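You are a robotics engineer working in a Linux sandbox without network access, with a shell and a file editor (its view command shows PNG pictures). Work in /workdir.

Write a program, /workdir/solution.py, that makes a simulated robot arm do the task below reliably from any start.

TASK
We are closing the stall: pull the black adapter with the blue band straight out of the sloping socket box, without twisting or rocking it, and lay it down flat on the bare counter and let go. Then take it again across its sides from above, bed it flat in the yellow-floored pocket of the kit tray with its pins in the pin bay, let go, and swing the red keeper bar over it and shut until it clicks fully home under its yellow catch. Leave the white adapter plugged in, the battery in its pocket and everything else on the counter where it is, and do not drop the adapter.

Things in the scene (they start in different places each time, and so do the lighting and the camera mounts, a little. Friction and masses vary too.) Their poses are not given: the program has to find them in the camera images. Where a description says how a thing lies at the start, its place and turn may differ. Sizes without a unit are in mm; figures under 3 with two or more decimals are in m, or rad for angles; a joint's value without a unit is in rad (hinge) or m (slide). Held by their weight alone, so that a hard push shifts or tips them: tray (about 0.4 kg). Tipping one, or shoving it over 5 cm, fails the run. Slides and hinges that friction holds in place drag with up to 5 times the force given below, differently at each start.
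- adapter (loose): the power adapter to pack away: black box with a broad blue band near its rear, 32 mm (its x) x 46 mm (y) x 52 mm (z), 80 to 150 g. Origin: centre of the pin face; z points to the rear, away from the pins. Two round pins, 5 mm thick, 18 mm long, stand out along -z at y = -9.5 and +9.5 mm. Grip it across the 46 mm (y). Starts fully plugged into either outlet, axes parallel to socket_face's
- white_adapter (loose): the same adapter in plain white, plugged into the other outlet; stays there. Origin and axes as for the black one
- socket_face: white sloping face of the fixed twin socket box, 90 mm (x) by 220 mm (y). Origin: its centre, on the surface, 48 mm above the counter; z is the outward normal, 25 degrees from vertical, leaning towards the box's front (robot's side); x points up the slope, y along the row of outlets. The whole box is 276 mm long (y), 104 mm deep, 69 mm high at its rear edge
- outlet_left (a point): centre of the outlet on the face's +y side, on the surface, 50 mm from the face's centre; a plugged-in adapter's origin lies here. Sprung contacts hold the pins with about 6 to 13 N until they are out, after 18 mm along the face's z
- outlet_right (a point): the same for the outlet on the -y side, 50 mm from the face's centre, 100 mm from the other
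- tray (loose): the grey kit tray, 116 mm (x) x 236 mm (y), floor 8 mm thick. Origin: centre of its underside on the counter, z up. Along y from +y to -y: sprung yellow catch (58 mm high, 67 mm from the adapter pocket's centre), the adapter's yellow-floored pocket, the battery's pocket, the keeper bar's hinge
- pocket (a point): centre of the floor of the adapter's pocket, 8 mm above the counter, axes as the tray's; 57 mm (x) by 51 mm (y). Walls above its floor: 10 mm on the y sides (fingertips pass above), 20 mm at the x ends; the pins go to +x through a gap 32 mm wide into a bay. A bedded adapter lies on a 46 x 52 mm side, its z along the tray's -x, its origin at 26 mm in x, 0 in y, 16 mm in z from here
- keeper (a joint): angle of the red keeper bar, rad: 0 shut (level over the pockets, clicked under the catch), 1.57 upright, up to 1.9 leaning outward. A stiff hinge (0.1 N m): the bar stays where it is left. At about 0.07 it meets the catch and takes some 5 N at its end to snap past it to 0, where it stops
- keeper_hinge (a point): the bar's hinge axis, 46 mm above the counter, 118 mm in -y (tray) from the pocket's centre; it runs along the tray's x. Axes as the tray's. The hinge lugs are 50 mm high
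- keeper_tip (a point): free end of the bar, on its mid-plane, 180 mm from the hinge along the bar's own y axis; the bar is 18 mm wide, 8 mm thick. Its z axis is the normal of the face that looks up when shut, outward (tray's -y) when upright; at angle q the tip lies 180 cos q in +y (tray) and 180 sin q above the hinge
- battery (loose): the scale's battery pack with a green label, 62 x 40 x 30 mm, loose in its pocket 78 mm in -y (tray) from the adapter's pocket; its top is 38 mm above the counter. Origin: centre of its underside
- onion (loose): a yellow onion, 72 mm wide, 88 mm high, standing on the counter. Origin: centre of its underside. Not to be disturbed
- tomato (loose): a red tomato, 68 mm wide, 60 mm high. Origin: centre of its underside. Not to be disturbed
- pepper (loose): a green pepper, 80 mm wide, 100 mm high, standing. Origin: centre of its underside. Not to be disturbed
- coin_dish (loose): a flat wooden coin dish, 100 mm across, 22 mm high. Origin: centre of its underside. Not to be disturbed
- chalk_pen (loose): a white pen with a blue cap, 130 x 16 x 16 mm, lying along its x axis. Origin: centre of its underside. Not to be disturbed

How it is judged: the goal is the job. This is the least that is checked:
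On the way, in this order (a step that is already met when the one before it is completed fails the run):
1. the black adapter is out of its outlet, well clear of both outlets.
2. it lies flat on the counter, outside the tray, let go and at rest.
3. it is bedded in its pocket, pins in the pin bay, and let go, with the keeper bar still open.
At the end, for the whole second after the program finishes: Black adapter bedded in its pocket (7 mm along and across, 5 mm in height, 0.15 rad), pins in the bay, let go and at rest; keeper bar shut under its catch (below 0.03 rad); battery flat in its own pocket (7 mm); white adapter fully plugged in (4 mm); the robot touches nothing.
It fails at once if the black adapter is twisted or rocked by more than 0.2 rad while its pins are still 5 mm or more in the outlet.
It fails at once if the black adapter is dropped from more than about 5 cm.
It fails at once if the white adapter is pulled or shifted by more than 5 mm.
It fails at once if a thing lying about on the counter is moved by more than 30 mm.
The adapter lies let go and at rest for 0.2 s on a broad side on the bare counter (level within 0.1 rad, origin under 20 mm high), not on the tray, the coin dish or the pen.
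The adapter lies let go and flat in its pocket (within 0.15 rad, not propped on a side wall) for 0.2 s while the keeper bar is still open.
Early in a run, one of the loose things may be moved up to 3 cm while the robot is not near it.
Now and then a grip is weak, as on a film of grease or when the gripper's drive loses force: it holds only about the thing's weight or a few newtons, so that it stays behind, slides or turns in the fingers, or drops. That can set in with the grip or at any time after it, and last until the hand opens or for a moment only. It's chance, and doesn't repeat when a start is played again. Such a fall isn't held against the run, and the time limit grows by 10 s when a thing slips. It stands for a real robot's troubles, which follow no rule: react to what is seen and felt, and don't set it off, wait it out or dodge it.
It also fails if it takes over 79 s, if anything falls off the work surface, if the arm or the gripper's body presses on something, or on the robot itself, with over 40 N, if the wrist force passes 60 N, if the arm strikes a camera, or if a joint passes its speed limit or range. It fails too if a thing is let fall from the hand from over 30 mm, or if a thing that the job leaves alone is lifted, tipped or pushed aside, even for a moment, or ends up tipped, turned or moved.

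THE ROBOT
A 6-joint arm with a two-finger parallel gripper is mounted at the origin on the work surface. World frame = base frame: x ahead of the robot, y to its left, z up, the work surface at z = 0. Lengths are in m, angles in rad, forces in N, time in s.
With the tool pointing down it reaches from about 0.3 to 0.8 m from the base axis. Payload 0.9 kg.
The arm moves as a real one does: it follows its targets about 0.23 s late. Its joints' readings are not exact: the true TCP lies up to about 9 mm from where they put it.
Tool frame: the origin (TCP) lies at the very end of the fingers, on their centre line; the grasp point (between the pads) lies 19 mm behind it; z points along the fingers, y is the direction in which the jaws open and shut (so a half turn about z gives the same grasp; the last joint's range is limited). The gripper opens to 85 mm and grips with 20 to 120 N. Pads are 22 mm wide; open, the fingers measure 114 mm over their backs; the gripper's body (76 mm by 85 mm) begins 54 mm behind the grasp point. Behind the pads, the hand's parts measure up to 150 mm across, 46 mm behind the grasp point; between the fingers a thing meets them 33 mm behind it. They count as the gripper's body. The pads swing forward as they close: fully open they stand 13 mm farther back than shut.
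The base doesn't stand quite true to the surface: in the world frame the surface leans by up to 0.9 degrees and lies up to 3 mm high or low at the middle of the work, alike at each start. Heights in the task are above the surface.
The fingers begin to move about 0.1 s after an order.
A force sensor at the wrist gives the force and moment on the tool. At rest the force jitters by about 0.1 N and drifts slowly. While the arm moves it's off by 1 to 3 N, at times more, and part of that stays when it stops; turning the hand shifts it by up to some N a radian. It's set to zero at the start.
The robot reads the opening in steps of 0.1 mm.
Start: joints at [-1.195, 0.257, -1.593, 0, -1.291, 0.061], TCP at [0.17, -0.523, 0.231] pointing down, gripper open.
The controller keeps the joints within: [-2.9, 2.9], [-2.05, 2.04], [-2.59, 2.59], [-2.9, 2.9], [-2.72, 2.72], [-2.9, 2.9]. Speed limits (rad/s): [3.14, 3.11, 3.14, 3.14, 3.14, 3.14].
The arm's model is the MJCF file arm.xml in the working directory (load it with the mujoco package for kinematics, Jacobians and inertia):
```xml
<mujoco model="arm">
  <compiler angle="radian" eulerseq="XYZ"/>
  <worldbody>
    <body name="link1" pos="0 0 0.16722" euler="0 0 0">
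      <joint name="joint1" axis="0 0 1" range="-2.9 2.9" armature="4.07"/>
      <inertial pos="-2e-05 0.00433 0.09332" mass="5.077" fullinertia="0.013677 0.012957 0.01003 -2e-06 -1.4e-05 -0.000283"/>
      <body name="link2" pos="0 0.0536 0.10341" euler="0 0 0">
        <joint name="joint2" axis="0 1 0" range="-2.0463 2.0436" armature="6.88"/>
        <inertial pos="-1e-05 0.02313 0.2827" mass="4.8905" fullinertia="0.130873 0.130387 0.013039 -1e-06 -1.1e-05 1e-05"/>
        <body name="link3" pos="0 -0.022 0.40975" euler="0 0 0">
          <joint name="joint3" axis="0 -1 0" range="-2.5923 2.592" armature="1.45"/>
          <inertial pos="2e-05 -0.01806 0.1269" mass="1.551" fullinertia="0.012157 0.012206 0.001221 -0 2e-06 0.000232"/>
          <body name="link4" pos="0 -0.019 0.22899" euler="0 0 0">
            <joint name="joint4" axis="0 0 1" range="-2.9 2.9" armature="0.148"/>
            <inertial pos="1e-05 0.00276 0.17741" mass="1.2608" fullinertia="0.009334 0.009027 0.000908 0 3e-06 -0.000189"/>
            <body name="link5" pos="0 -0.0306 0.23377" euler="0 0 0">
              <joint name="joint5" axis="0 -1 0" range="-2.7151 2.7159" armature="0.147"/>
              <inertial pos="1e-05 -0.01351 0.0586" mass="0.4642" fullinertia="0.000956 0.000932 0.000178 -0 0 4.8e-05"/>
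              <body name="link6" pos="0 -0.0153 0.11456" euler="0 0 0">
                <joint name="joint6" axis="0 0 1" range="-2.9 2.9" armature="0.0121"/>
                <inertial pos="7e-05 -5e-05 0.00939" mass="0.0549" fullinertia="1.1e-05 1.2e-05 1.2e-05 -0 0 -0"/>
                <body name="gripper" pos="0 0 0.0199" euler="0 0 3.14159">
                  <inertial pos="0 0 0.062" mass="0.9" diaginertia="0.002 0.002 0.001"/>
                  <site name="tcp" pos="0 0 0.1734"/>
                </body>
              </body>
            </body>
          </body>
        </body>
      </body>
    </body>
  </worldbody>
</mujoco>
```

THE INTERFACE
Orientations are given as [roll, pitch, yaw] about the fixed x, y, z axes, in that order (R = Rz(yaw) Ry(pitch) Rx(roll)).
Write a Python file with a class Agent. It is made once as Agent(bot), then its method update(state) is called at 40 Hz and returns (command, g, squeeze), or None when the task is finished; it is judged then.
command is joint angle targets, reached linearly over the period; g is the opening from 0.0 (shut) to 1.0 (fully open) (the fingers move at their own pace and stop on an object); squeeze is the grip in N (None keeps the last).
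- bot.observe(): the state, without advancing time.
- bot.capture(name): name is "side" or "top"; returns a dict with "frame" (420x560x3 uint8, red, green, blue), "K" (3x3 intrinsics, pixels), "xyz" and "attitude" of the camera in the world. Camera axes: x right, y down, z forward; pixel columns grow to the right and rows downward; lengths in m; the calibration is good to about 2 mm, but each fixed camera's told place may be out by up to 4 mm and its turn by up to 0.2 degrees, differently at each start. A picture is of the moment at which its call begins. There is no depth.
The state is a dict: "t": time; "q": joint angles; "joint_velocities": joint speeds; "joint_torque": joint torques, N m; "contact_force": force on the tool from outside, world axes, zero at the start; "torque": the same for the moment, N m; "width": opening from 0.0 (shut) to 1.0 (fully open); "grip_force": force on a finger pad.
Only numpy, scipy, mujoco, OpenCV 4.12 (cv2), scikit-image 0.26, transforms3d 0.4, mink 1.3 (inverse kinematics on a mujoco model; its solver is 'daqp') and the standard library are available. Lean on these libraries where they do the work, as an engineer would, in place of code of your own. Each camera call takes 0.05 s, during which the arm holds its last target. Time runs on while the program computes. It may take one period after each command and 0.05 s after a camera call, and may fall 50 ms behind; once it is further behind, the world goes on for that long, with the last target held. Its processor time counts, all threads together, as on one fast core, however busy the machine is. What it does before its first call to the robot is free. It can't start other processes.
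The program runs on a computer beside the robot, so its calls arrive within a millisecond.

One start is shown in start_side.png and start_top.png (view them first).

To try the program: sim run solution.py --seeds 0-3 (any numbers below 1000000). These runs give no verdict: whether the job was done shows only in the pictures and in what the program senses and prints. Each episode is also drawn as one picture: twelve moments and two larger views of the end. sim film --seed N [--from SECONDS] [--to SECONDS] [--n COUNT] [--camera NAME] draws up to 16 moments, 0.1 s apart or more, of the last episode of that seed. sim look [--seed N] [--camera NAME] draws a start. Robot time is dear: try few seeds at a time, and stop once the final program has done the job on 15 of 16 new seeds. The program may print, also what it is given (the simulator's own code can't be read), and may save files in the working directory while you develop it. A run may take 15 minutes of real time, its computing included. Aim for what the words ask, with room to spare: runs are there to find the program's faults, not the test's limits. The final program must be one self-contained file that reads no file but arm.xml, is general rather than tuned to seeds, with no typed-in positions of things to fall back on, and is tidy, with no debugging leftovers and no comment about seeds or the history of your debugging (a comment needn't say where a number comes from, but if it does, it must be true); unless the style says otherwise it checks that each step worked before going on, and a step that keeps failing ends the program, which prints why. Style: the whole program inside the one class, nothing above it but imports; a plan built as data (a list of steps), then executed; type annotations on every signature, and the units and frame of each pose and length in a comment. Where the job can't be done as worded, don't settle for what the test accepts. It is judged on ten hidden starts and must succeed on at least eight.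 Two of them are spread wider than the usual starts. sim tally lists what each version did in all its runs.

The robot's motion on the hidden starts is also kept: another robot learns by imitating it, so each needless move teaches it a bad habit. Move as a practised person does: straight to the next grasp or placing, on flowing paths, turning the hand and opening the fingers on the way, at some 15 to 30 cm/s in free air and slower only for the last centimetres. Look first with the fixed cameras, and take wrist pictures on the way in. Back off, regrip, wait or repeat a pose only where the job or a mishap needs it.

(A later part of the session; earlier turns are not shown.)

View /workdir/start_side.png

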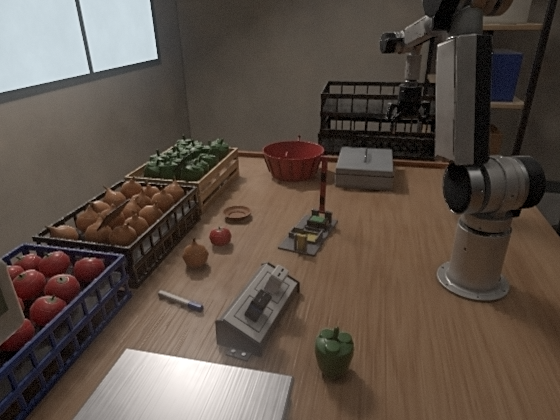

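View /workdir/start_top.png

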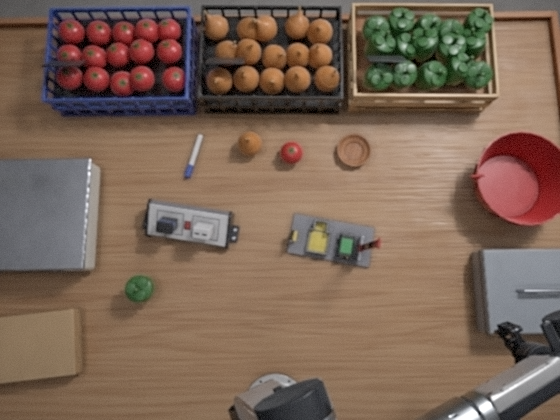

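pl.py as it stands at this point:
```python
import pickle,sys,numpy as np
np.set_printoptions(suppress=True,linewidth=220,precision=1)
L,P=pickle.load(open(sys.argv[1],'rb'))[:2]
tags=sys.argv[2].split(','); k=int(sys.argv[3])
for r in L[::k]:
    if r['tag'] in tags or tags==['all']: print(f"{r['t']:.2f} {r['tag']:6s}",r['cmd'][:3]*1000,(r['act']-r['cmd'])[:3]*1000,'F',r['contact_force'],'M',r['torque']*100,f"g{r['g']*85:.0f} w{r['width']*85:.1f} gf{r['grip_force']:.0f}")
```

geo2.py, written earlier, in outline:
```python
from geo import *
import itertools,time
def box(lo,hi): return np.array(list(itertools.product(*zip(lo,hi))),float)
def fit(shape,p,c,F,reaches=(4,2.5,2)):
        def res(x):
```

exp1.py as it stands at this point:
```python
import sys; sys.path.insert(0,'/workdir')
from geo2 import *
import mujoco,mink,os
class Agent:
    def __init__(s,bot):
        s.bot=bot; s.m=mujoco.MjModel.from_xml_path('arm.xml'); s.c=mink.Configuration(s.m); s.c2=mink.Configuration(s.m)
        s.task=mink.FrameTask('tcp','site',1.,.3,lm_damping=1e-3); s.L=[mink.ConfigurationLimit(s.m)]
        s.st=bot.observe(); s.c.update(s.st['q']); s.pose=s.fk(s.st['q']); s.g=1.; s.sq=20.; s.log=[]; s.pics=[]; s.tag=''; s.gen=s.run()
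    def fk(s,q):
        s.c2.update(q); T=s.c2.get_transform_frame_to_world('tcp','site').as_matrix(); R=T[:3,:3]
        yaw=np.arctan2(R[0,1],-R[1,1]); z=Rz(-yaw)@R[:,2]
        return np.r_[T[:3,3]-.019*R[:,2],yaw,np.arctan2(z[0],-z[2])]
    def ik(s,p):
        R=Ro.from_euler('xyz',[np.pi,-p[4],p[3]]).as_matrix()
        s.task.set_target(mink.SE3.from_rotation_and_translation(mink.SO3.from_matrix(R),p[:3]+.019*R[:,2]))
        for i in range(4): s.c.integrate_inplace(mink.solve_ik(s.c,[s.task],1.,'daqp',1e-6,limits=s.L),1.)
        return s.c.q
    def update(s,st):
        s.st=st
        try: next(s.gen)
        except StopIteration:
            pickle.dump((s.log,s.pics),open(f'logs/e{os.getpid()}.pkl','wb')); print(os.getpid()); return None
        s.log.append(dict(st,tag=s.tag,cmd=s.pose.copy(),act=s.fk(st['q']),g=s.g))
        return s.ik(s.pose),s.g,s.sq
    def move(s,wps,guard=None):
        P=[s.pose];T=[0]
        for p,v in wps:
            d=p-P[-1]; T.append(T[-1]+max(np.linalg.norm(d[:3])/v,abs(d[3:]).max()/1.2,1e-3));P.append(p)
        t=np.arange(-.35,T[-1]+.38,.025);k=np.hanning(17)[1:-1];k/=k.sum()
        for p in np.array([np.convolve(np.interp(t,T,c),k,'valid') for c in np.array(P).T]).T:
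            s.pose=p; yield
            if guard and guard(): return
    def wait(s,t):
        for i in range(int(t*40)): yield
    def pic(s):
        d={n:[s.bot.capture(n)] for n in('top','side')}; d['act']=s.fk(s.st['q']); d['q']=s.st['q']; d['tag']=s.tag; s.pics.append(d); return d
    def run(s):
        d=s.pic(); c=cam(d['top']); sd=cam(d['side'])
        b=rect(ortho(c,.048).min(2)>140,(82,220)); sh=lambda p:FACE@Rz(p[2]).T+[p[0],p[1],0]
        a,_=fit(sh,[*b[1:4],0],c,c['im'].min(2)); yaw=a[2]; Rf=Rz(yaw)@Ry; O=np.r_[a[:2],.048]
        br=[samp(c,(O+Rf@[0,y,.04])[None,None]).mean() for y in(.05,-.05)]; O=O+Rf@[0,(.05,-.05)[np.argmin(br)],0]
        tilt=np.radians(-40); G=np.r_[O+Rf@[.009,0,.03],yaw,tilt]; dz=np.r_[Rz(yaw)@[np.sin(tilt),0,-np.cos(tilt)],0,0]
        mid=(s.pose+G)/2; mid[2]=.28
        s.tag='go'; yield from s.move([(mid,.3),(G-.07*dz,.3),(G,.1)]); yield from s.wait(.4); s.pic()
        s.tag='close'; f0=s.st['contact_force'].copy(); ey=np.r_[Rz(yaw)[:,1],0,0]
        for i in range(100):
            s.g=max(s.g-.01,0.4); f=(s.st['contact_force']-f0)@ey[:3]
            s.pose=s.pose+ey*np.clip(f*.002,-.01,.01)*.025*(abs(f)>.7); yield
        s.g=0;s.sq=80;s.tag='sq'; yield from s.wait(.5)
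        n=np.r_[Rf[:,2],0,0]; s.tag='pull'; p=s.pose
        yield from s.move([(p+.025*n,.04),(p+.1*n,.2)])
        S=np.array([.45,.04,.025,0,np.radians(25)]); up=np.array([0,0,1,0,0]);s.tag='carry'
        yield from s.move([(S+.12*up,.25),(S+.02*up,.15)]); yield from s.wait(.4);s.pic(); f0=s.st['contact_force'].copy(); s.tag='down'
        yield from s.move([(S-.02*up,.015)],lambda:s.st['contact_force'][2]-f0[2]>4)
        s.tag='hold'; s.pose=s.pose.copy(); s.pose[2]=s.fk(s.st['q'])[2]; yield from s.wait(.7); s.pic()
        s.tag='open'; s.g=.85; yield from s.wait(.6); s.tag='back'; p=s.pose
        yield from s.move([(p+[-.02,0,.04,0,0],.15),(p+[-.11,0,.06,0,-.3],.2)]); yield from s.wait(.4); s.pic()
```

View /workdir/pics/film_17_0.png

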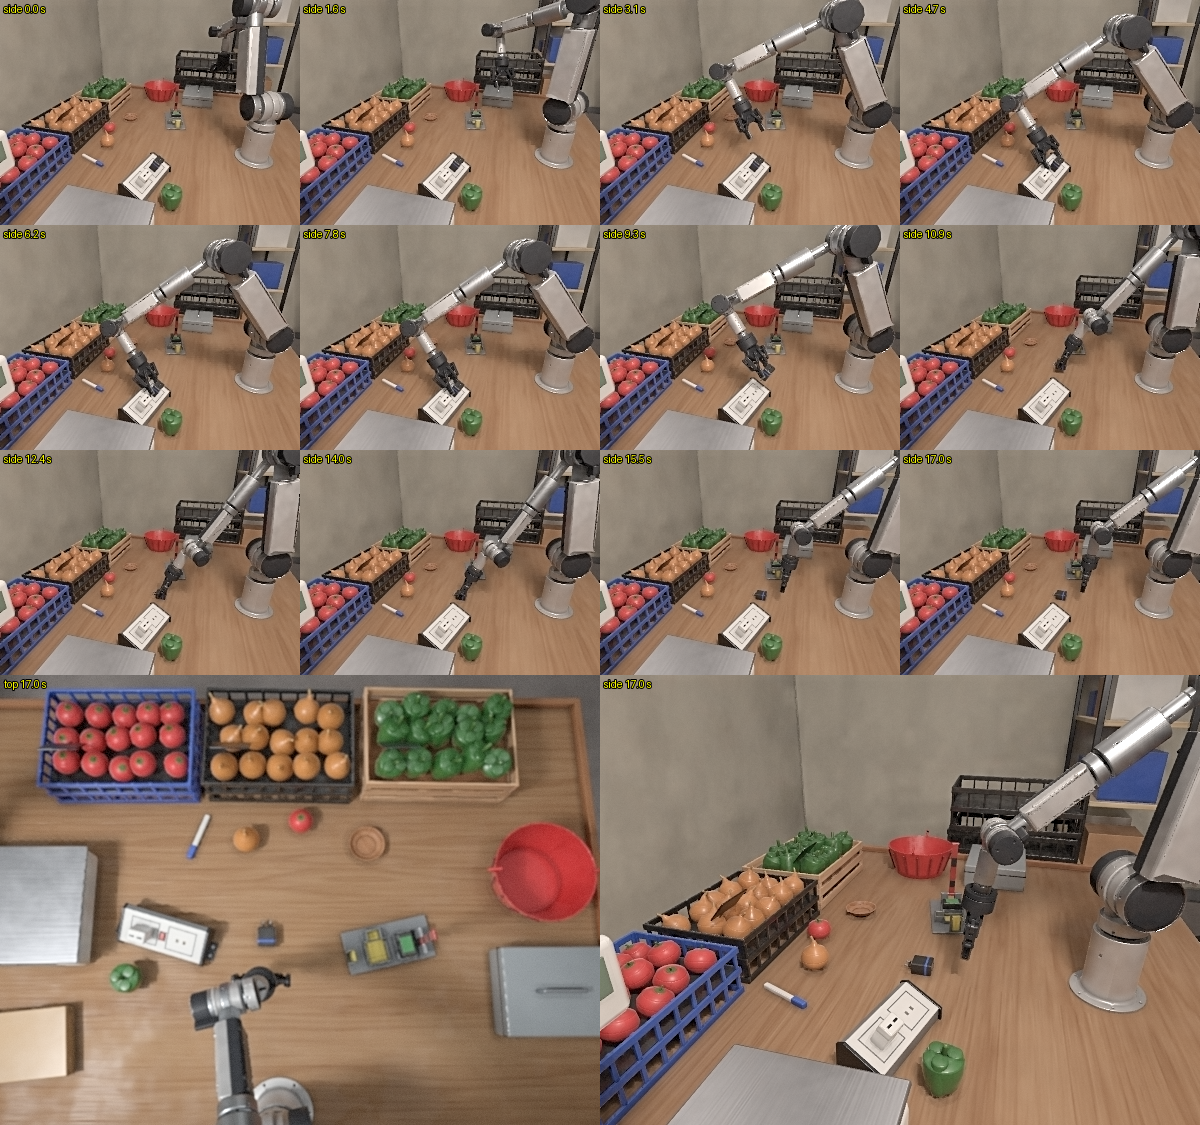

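```bash
cd /workdir; for i in 5853 5856; do python pl.py logs/e$i.pkl close,sq 3 | tail -26|head -20;  python pl.py logs/e$i.pkl hold,open 6; done; python - <<'E'
import sys;sys.path.insert(0,'/workdir')
from geo2 import *
rows=[]
for i in (5851,5853,5856):
    L,P=pickle.load(open(f'logs/e{i}.pkl','rb')); r=[]
    for k,n in((3,'top'),(3,'side'),(4,'top'),(4,'side')):
        c=cam(P[k][n]); u,v=proj(c,np.array([.45,.04,.02])).astype(int)
        r.append(cv2.resize(c['im'][v-30:v+30,u-30:u+30],None,fx=6,fy=6,interpolation=cv2.INTER_CUBIC))
        if k==4:
            V=box((-.026,-.023,0),(.026,.023,.032)); im=c['im']
            for F in (-(im[...,0]-im[...,2])/(im[...,0]+im[...,2]+1),-im[...,0]):
                p,e=fit(lambda p:V@Rz(p[2]).T+[p[0],p[1],0],[.45,.04,0,0],c,F,(4,3,2)); print(i,n,p*[1000,1000,1000,1],e,P[3]['act']*1000)
    rows.append(np.hstack(r))
cv2.imwrite('m.png',np.vstack(rows).clip(0,255).astype(np.uint8)[...,::-1])
E
```

View /workdir/m.png

```text
5.75 close  [486.3 276.5  79. ] [-0.   0.1  0. ] F [ 0.3  1.3 -0.6] M [ -9.9 -41.3   0.5] g48 w52.1 gf0
5.83 close  [486.3 276.5  79. ] [-0.   0.1  0. ] F [ 0.4  1.4 -0.5] M [ -9.  -41.7   0.4] g45 w49.5 gf0
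5.90 close  [486.3 276.6  79. ] [0.  0.3 0.1] F [1.6 2.8 0.9] M [  9.  -49.3 -17.5] g42 w47.0 gf1
5.97 close  [486.3 276.6  79. ] [0.1 0.6 0.2] F [ 1.7  0.9 -0.7] M [-23.3 -66.2   4.1] g40 w45.4 gf21
6.05 close  [486.3 276.6  79. ] [0.1 0.6 0.2] F [ 1.5  1.1 -0.6] M [-19.4 -65.7   1.3] g37 w45.4 gf21
6.12 close  [486.3 276.6  79. ] [0.1 0.6 0.2] F [ 1.8  1.1 -0.7] M [-19.4 -66.2   0.9] g35 w45.4 gf21
6.20 close  [486.3 276.6  79. ] [0.1 0.6 0.2] F [ 1.9  1.2 -0.8] M [-18.4 -65.6   1.6] g34 w45.4 gf21
6.28 close  [486.3 276.6  79. ] [0.1 0.6 0.2] F [ 1.7  1.2 -0.8] M [-18.5 -65.5   0.8] g34 w45.4 gf21
6.35 close  [486.3 276.6  79. ] [0.1 0.6 0.2] F [ 1.6  1.5 -0.6] M [-14.1 -64.7  -1.3] g34 w45.4 gf20
6.42 close  [486.3 276.6  79. ] [0.1 0.6 0.2] F [ 1.7  1.6 -0.6] M [ -7.5 -62.7  -7.2] g34 w45.4 gf20
6.50 close  [486.3 276.6  79. ] [0.2 0.6 0.2] F [ 1.4  2.3 -0.7] M [  3.9 -61.5 -13.9] g34 w45.4 gf20
6.58 close  [486.3 276.7  79. ] [0.1 0.5 0.2] F [ 1.5  2.8 -0.6] M [ 13.4 -58.2 -20.2] g34 w45.4 gf21
6.65 close  [486.4 276.8  79. ] [0.1 0.3 0.2] F [ 1.4  2.9 -0.5] M [ 14.5 -57.6 -20.4] g34 w45.4 gf21
6.72 close  [486.4 277.1  79. ] [0.  0.1 0.2] F [ 1.2  3.7 -0.2] M [ 24.5 -54.6 -26.7] g34 w45.4 gf21
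6.80 close  [486.5 277.4  79. ] [-0.  -0.2  0.2] F [ 1.4  3.8 -0.3] M [ 26.2 -53.8 -28.3] g34 w45.4 gf21
6.88 close  [486.6 277.7  79. ] [-0.1 -0.5  0.2] F [1.2 4.1 0.1] M [ 34.  -50.1 -32.7] g34 w45.4 gf21
6.95 close  [486.6 278.   79. ] [-0.2 -0.8  0.2] F [1.9 3.8 0.8] M [ 30.5 -51.  -30.4] g34 w45.4 gf21
7.03 close  [486.7 278.3  79. ] [-0.3 -1.1  0.2] F [2.8 3.4 2. ] M [ 26.9 -53.2 -25.7] g34 w45.4 gf21
7.10 close  [486.8 278.5  79. ] [-0.4 -1.3  0.2] F [3.2 2.5 2.8] M [ 21.5 -55.3 -20.5] g34 w45.4 gf21
7.17 sq     [486.8 278.6  79. ] [-0.4 -1.3  0.2] F [ 2.3  2.  -0.8] M [  1.5 -78.1  -9.4] g0 w45.4 gf21
12.75 hold   [450.  40.  35.] [ 0.6  0.1 -0.1] F [-2.5  1.4 11.5] M [13.3 17.9 -0.4] g0 w44.2 gf85
12.90 hold   [450.  40.  35.] [ 1.2  0.3 -0.1] F [-4.   1.7 13.3] M [24.1 19.5  1.8] g0 w44.2 gf85
13.05 hold   [450.  40.  35.] [ 1.2  0.4 -0.1] F [ 0.6  1.5 15. ] M [ 20.4 -67.7  -8. ] g0 w44.2 gf85
13.20 hold   [450.  40.  35.] [ 1.2  0.4 -0.1] F [ 2.8 -0.3 16.9] M [  -5.8 -120.1  -19.9] g0 w44.2 gf85
13.35 hold   [450.  40.  35.] [ 1.2  0.4 -0.1] F [ 2.5 -0.7 16.9] M [ -11.3 -119.6  -20.5] g0 w44.2 gf85
13.60 open   [450.  40.  35.] [ 1.2  0.4 -0.1] F [ 2.7 -0.8 17.4] M [  -9.7 -121.8  -19.9] g72 w44.2 gf85
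13.75 open   [450.  40.  35.] [ 0.4  0.2 -0.6] F [-0.4  1.7  0.1] M [-0.4 26.9 -1.6] g72 w61.0 gf0
13.90 open   [450.  40.  35.] [-0.1 -0.3 -0.9] F [-0.2  1.7  0.4] M [-0.7 27.  -1.3] g72 w72.3 gf0
14.05 open   [450.  40.  35.] [-0.4 -0.5 -1. ] F [-0.3  1.8  0.3] M [-0.2 27.  -1.9] g72 w72.3 gf0
5.45 close  [613.5  89.5  79. ] [-0.   0.2  1. ] F [9.8 6.5 5.8] M [119.7 -65.4 -98.5] g47 w51.4 gf4
5.53 close  [613.7  90.3  79. ] [-0.3  0.7  1.3] F [10.7  8.   8. ] M [ 153.3  -56.6 -119. ] g44 w48.7 gf5
5.60 close  [613.9  91.   79. ] [-0.3  1.1  1.6] F [11.6  9.6  9.2] M [ 168.4  -55.6 -129.5] g42 w46.2 gf7
5.67 close  [614.   91.7  79. ] [-0.4  0.6  1.6] F [9.4 5.  9.3] M [112.9 -23.4 -81.9] g39 w45.8 gf19
5.75 close  [614.2  92.4  79. ] [-0.5 -0.1  1.7] F [7.6 3.9 6.6] M [ 87.8 -24.8 -65.5] g37 w45.8 gf19
5.83 close  [614.4  93.   79. ] [-0.5 -0.6  1.7] F [6.4 1.3 4.2] M [ 43.9 -31.3 -38.6] g34 w45.8 gf20
5.90 close  [614.5  93.4  79. ] [-0.5 -0.9  1.8] F [ 5.1 -0.2  1.7] M [ 16.7 -40.8 -21.8] g34 w45.8 gf20
5.97 close  [614.5  93.4  79. ] [-0.3 -1.   1.9] F [ 3.5 -1.3 -0.5] M [ -3.8 -32.7  -6.8] g34 w45.8 gf20
6.05 close  [614.5  93.4  79. ] [-0.3 -0.9  1.8] F [ 3.7 -1.3  1.7] M [-3.6 -9.1 -3.7] g34 w45.8 gf20
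6.12 close  [614.5  93.4  79. ] [-0.2 -0.8  1.7] F [ 3.2 -2.   4. ] M [-5.6 21.7  1.4] g34 w45.8 gf21
6.20 close  [614.5  93.4  79. ] [-0.2 -0.7  1.7] F [ 3.3 -2.3  5.9] M [-11.4  43.1   7.2] g34 w45.8 gf21
6.28 close  [614.4  93.2  79. ] [-0.2 -0.6  1.7] F [ 2.9 -2.6  6.1] M [-13.7  47.5   9.5] g34 w45.8 gf21
6.35 close  [614.4  93.   79. ] [-0.1 -0.4  1.7] F [ 2.8 -2.8  5.9] M [-14.   47.8   9.8] g34 w45.8 gf21
6.42 close  [614.3  92.8  79. ] [-0.1 -0.2  1.7] F [ 2.8 -2.7  5.8] M [-14.1  47.2   9.9] g34 w45.8 gf21
6.50 close  [614.3  92.7  79. ] [-0.  -0.   1.7] F [ 2.9 -2.6  5.9] M [-13.3  47.5   9.1] g34 w45.8 gf21
6.58 close  [614.2  92.5  79. ] [0.  0.2 1.7] F [ 3.  -2.6  5.8] M [-13.8  47.4   9.6] g34 w45.8 gf21
6.65 close  [614.2  92.3  79. ] [0.1 0.4 1.7] F [ 2.9 -2.7  6.1] M [-13.6  47.7   9.4] g34 w45.8 gf21
6.72 close  [614.1  92.1  79. ] [0.1 0.6 1.7] F [ 3.  -2.8  6. ] M [-13.5  47.8   9.4] g34 w45.8 gf21
6.80 close  [614.1  92.   79. ] [0.2 0.6 1.7] F [ 3.2 -2.   5.9] M [-6.5 41.1  2.6] g34 w45.8 gf21
6.88 sq     [614.1  92.   79. ] [0.2 0.6 1.8] F [ 6.8 -1.   9.4] M [ 19.1  31.9 -18.5] g0 w44.6 gf83
12.90 hold   [450.   40.   28.7] [ 1.4  0.4 -0. ] F [ 0.3 -0.8 13.1] M [27.   2.4  7.1] g0 w44.6 gf84
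13.05 hold   [450.   40.   28.7] [ 1.4  0.4 -0.1] F [ 4.2 -1.  16.2] M [ 28.3 -86.3  -0.8] g0 w44.6 gf84
13.20 hold   [450.   40.   28.7] [ 1.3  0.4 -0.1] F [ 6.7 -2.4 17.6] M [   4.  -135.1  -12.3] g0 w44.6 gf84
13.35 hold   [450.   40.   28.7] [ 1.3  0.4 -0.1] F [ 6.7 -2.7 17.4] M [  -0.2 -135.9  -14.1] g0 w44.6 gf84
13.60 open   [450.   40.   28.7] [ 1.3  0.4 -0.1] F [ 6.7 -2.6 17.4] M [  -3.2 -136.7  -14.6] g72 w44.6 gf84
13.75 open   [450.   40.   28.7] [ 0.5  0.  -0.6] F [ 2.9 -1.5 -0. ] M [-3.  19.4  1.6] g72 w54.1 gf0
13.90 open   [450.   40.   28.7] [ 0.  -0.5 -0.9] F [ 3.3 -0.8  0.2] M [-2.4 16.5  2. ] g72 w72.1 gf0
14.05 open   [450.   40.   28.7] [-0.3 -0.7 -1. ] F [ 3.4 -1.   0.4] M [-2.6 16.1  1.6] g72 w72.3 gf0
5851 top [451.   35.   -9.5  -1.2] 0.15219623160747436 [451.2  40.4  33.    3.6 439.3]
5851 top [451.   33.7  54.1   0.7] 0.22941635368839486 [451.2  40.4  33.    3.6 439.3]
5851 side [448.   35.9 -84.3  -1.5] 0.2885702017945442 [451.2  40.4  33.    3.6 439.3]
5851 side [443.   38.6 -19.3  -0.7] 0.13237545336231604 [451.2  40.4  33.    3.6 439.3]
5853 top [449.5  33.9  89.3  -1.4] 0.20854485759297736 [451.2  40.4  34.9   3.8 439.3]
5853 top [449.5  32.8  92.1  -0.1] 0.3243314287355906 [451.2  40.4  34.9   3.8 439.3]
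5853 side [450.8  38.4  19.3  -1.7] 0.13863517015948335 [451.2  40.4  34.9   3.8 439.3]
5853 side [449.6  40.7 -31.1  -0.8] 0.14268216485997953 [451.2  40.4  34.9   3.8 439.3]
5856 top [449.2  35.2 -23.2  -1.3] 0.14341419841012626 [451.3  40.4  28.6   3.2 439.5]
5856 top [448.4  33.3  56.7   0.4] 0.37625071975567537 [451.3  40.4  28.6   3.2 439.5]
5856 side [454.   32.4  23.   -0.6] 0.2877964106407803 [451.3  40.4  28.6   3.2 439.5]
5856 side [448.9  39.8  24.5  -0.8] 0.11621973571750133 [451.3  40.4  28.6   3.2 439.5]
```

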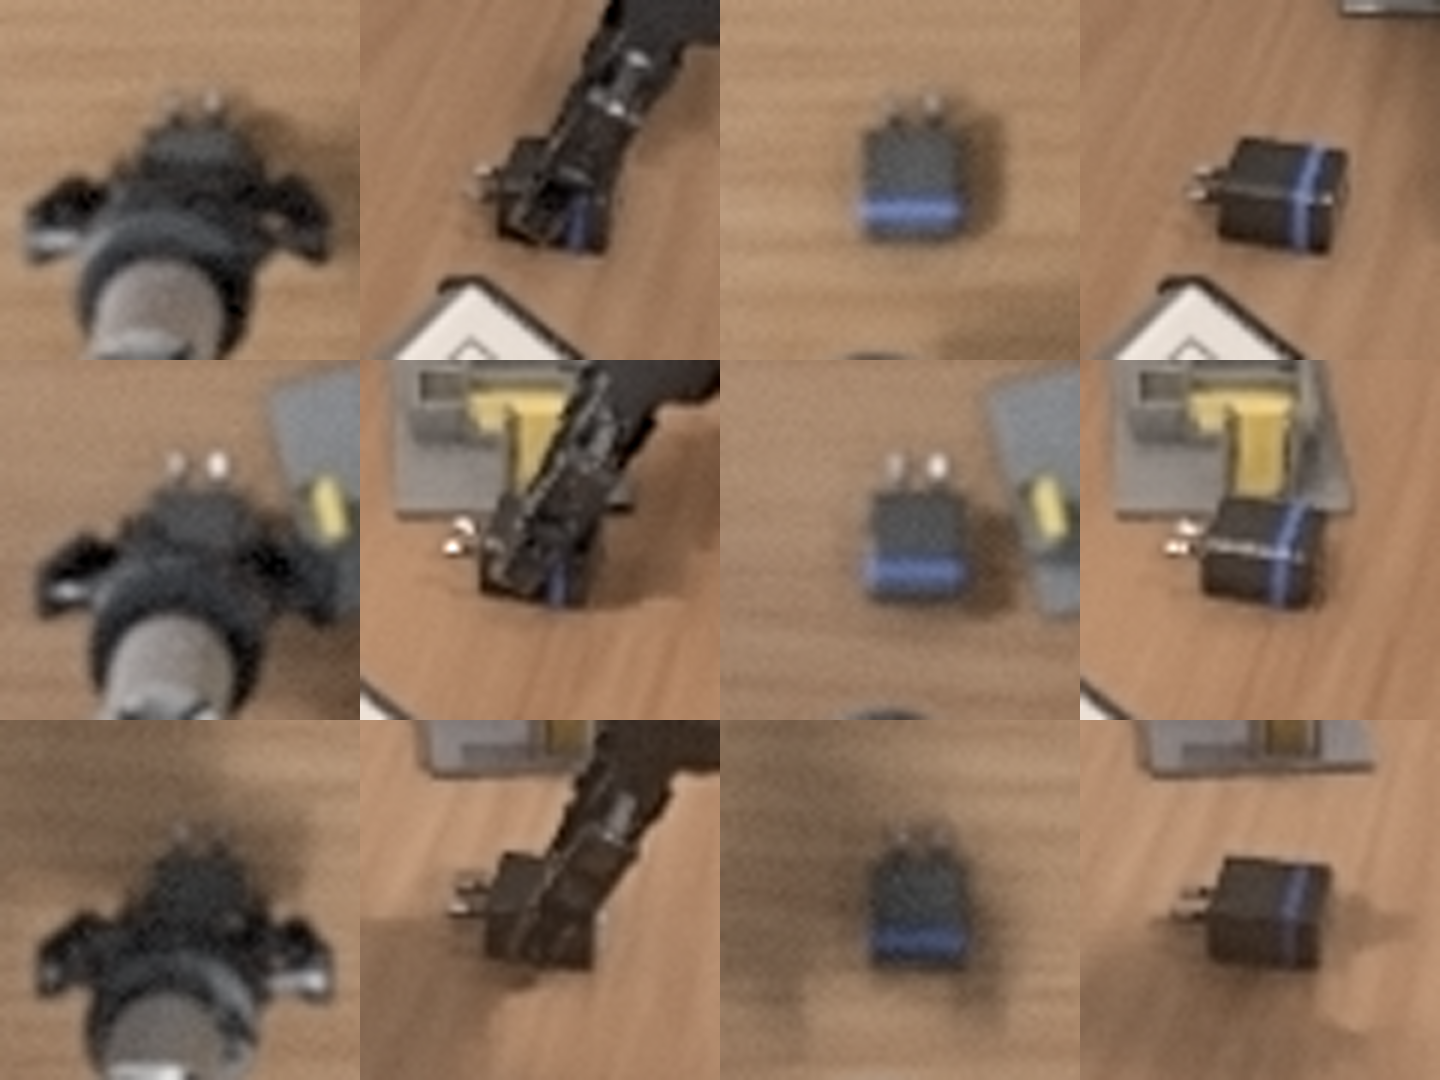

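```bash
cd /workdir; python - <<'E'
s=open('exp1.py').read()
s=s[:s.index('    def run(s):')]+'''    def run(s):
        s.g=0; up=np.array([0,0,1,0,0]); s.pic()
        for k,(x,y) in enumerate([(.29,-.3),(.33,.1),(.45,.03),(.64,.02)]):
            S=np.array([x,y,.019,0,0]); s.tag='go'
            yield from s.move([(s.pose+up*(.1 if k else 0),.3),(S+(.12 if k else .22)*up,.3),(S+.018*up,.2)]); yield from s.wait(.4); f0=s.st['contact_force'].copy(); s.tag='down'
            yield from s.move([(S-.02*up,.012)],lambda:s.st['contact_force'][2]-f0[2]>3)
            a=s.fk(s.st['q']); print(x,y,round(a[2]*1000-19,1),end=' | ')
            s.tag='hold'; s.pose=s.pose.copy(); s.pose[2]=a[2]+.001; yield from s.wait(.4); s.pic()
'''
open('exp2.py','w').write(s)
E
sim run exp2.py --seeds 0,2,12,13 | grep -v drawn
```

```text
seed 0: ran (19.42 s)
  peaks (forces smoothed over 0.04 s; joint_speed as a share of its limit): {'wrist_N': 33.64, 'joint_speed': 0.3}
  printed:
    0.29 -0.3 6.4 | 0.33 0.1 5.4 | 0.45 0.03 5.4 | 0.64 0.02 5.6 | 8674
seed 2: ran (19.42 s)
  peaks (forces smoothed over 0.04 s; joint_speed as a share of its limit): {'wrist_N': 33.64, 'joint_speed': 0.3}
  printed:
    0.29 -0.3 6.4 | 0.33 0.1 5.4 | 0.45 0.03 5.4 | 0.64 0.02 5.6 | 8675
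seed 12: ran (19.42 s)
  peaks (forces smoothed over 0.04 s; joint_speed as a share of its limit): {'wrist_N': 33.63, 'joint_speed': 0.3}
  printed:
    0.29 -0.3 6.4 | 0.33 0.1 5.4 | 0.45 0.03 5.4 | 0.64 0.02 5.6 | 8681
seed 13: ran (19.42 s)
  peaks (forces smoothed over 0.04 s; joint_speed as a share of its limit): {'wrist_N': 33.64, 'joint_speed': 0.3}
  printed:
    0.29 -0.3 6.4 | 0.33 0.1 5.4 | 0.45 0.03 5.4 | 0.64 0.02 5.6 | 8676
4 run
```

```bash
cd /workdir; python pl.py logs/e8674.pkl down,hold 1 | grep -B5 -A12 -m1 hold | head -24;  python pl.py logs/e8674.pkl down,hold 1 | tail -22; python - <<'E'
import pickle,numpy as np
from scipy.optimize import least_squares
L,_=pickle.load(open('/workdir/logs/e5851.pkl','rb'))
t=np.array([r['t'] for r in L]);c=np.array([r['cmd'] for r in L]);a=np.array([r['act'] for r in L])
print(np.unique(np.diff(t).round(3),return_counts=True))
m=(t<4.4); tt=np.arange(0,4.4,.001)
from scipy.signal import lfilter
def f(p):
    u=np.interp(tt-p[0],t[m]+.025,c[m,1])-c[0,1]
    for tau in p[1:]:
        k=1-np.exp(-.001/abs(tau)); u=lfilter([k],[1,k-1],u)
    return (np.interp(t[m],tt,u)+c[0,1]-a[m,1])*1000
for p0 in([.05,.15],[.03,.15,.03]):
    r=least_squares(f,p0);print(r.x,np.abs(r.fun).max())
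E
```

```text
4.22 down   [ 290.  -300.    23.8] [0. 0. 3.] F [-6.9 -3.4  0. ] M [-9.9 23.1  5.8] g0 w0.0 gf0
4.25 down   [ 290.  -300.    23.5] [0. 0. 3.] F [-6.8 -3.4  0.2] M [-10.9  22.9   5.7] g0 w0.0 gf0
4.28 down   [ 290.  -300.    23.2] [0. 0. 3.] F [-6.9 -3.3  0.1] M [-11.4  23.7   6.6] g0 w0.0 gf0
4.30 down   [ 290.  -300.    22.9] [0. 0. 3.] F [-6.9 -3.3 -0.2] M [-11.3  23.4   5.9] g0 w0.0 gf0
4.33 down   [ 290.  -300.    22.6] [0. 0. 3.] F [-7.5 -3.2 -0.5] M [-11.   25.2   5.6] g0 w0.0 gf0
4.35 hold   [ 290.  -300.    26.4] [ 0. -0. -1.] F [-9.3 -2.3 10.6] M [15.9 64.9  6.6] g0 w-0.0 gf6
4.38 hold   [ 290.  -300.    26.4] [ 0.  -0.  -1.1] F [-10.5  -0.4  24.5] M [46.6 87.4  6.1] g0 w0.0 gf12
4.40 hold   [ 290.  -300.    26.4] [ 0.  -0.  -1.1] F [-10.7  -0.4  25.6] M [45.1 86.1  6.1] g0 w0.0 gf13
4.42 hold   [ 290.  -300.    26.4] [ 0.  -0.  -1.1] F [-10.6  -0.4  25.5] M [45.3 87.4  6.9] g0 w0.0 gf13
4.45 hold   [ 290.  -300.    26.4] [ 0.  -0.  -1.1] F [-10.6  -0.4  25.5] M [45.4 87.1  6.3] g0 w0.0 gf13
4.47 hold   [ 290.  -300.    26.4] [ 0.  -0.  -1.1] F [-10.5  -0.2  25.4] M [45.5 87.6  6.4] g0 w0.0 gf13
4.50 hold   [ 290.  -300.    26.4] [ 0.  -0.  -1.1] F [-10.5  -0.4  25.6] M [45.8 87.6  6.5] g0 w0.0 gf13
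4.53 hold   [ 290.  -300.    26.4] [ 0.  -0.  -1.1] F [-10.6  -0.3  25.6] M [45.4 87.3  6.7] g0 w0.0 gf13
4.55 hold   [ 290.  -300.    26.4] [ 0.  -0.  -1.1] F [-10.5  -0.4  25.7] M [45.7 87.2  6.9] g0 w0.0 gf13
4.58 hold   [ 290.  -300.    26.4] [ 0.  -0.  -1.1] F [-10.6  -0.4  25.5] M [45.9 87.1  6.1] g0 w0.0 gf13
4.60 hold   [ 290.  -300.    26.4] [ 0.  -0.  -1.1] F [-10.5  -0.4  25.5] M [45.8 87.5  6.4] g0 w0.0 gf13
4.62 hold   [ 290.  -300.    26.4] [ 0.  -0.  -1.1] F [-10.7  -0.5  25.5] M [45.5 87.1  6.5] g0 w0.0 gf13
4.65 hold   [ 290.  -300.    26.4] [ 0.  -0.  -1.1] F [-10.5  -0.3  25.5] M [45.3 87.6  6.6] g0 w0.0 gf13
17.48 down   [640.   20.   23.2] [-0.  0.  3.] F [-7.3 -3.4 -0.6] M [-13.5  24.7   6.8] g0 w0.0 gf0
17.50 down   [640.   20.   22.9] [-0.  0.  3.] F [-7.5 -3.8 -0.4] M [-13.4  24.5   6.4] g0 w0.0 gf0
17.52 down   [640.   20.   22.6] [0. 0. 3.] F [-7.5 -3.3 -0.8] M [-12.8  25.3   6.1] g0 w0.0 gf0
17.55 down   [640.   20.   22.3] [-0.  0.  3.] F [-7.4 -3.3 -0.9] M [-11.9  25.2   6.1] g0 w0.0 gf0
17.57 down   [640.  20.  22.] [0. 0. 3.] F [-7.7 -3.2 -0.9] M [-11.9  25.    6.3] g0 w0.0 gf0
17.60 down   [640.   20.   21.7] [0. 0. 3.] F [-7.6 -3.2 -0.9] M [-11.5  24.5   7.3] g0 w0.0 gf0
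17.62 hold   [640.   20.   25.6] [ 0.  0. -1.] F [-10.5  -3.1  10. ] M [-11.1  76.4   6.5] g0 w0.0 gf5
17.65 hold   [640.   20.   25.6] [ 0.  0. -1.] F [-11.   -3.2  11.8] M [-8.1 88.9  6.6] g0 w0.0 gf6
17.68 hold   [640.   20.   25.6] [ 0.  0. -1.] F [-11.   -3.2  12.1] M [-8.6 90.8  6.6] g0 w0.0 gf6
17.70 hold   [640.   20.   25.6] [ 0.  0. -1.] F [-11.   -3.1  12.3] M [-8.1 91.   6.2] g0 w0.0 gf6
17.73 hold   [640.   20.   25.6] [ 0.  0. -1.] F [-11.2  -3.   12.2] M [-8.4 90.6  6.8] g0 w0.0 gf6
17.75 hold   [640.   20.   25.6] [ 0.  0. -1.] F [-11.1  -3.1  12.2] M [-8.5 91.1  6.3] g0 w0.0 gf6
17.77 hold   [640.   20.   25.6] [ 0.  0. -1.] F [-10.9  -3.1  12.4] M [-8.2 90.4  6.7] g0 w0.0 gf6
17.80 hold   [640.   20.   25.6] [ 0.  0. -1.] F [-11.1  -2.9  12.3] M [-8.6 91.2  6.5] g0 w0.0 gf6
17.82 hold   [640.   20.   25.6] [ 0.  0. -1.] F [-10.9  -3.2  12.3] M [-8.4 90.7  6.8] g0 w0.0 gf7
17.85 hold   [640.   20.   25.6] [ 0.  0. -1.] F [-11.1  -3.   12.1] M [-8.3 91.2  5.9] g0 w0.0 gf7
17.88 hold   [640.   20.   25.6] [ 0.  0. -1.] F [-11.1  -3.1  12.3] M [-8.5 91.2  6.4] g0 w0.0 gf7
17.90 hold   [640.   20.   25.6] [ 0.  0. -1.] F [-11.1  -3.1  12.4] M [-8.3 90.7  6.3] g0 w0.0 gf7
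17.93 hold   [640.   20.   25.6] [ 0.  0. -1.] F [-11.1  -3.1  12.3] M [-9.  90.5  6.3] g0 w0.0 gf7
17.95 hold   [640.   20.   25.6] [ 0.  0. -1.] F [-11.1  -3.1  12.3] M [-7.9 91.   6.3] g0 w0.0 gf7
17.98 hold   [640.   20.   25.6] [ 0.  0. -1.] F [-11.1  -3.   12.4] M [-8.4 91.5  6.4] g0 w0.0 gf7
18.00 hold   [640.   20.   25.6] [ 0.  0. -1.] F [-11.   -3.   12.5] M [-8.3 91.4  6.4] g0 w0.0 gf7
(array([0.025, 0.125]), array([605,   4]))
[0.07603512 0.15408235] 1.0416052639850015
[0.07600412 0.15408245 0.00028513] 1.0416092967076018
Traceback (most recent call last):
  File "/workdir/pl.py", line 6, in <module>
    if r['tag'] in tags or tags==['all']: print(f"{r['t']:.2f} {r['tag']:6s}",r['cmd'][:3]*1000,(r['act']-r['cmd'])[:3]*1000,'F',r['contact_force'],'M',r['torque']*100,f"g{r['g']*85:.0f} w{r['width']*85:.1f} gf{r['grip_force']:.0f}")
                                          ~~~~~^^^^^^^^^^^^^^^^^^^^^^^^^^^^^^^^^^^^^^^^^^^^^^^^^^^^^^^^^^^^^^^^^^^^^^^^^^^^^^^^^^^^^^^^^^^^^^^^^^^^^^^^^^^^^^^^^^^^^^^^^^^^^^^^^^^^^^^^^^^^^^^^^^^^^^^^^^^^^^^^^^^^^^^^^^^^^^^^^^^^^^^^^^
BrokenPipeError: [Errno 32] Broken pipe
```

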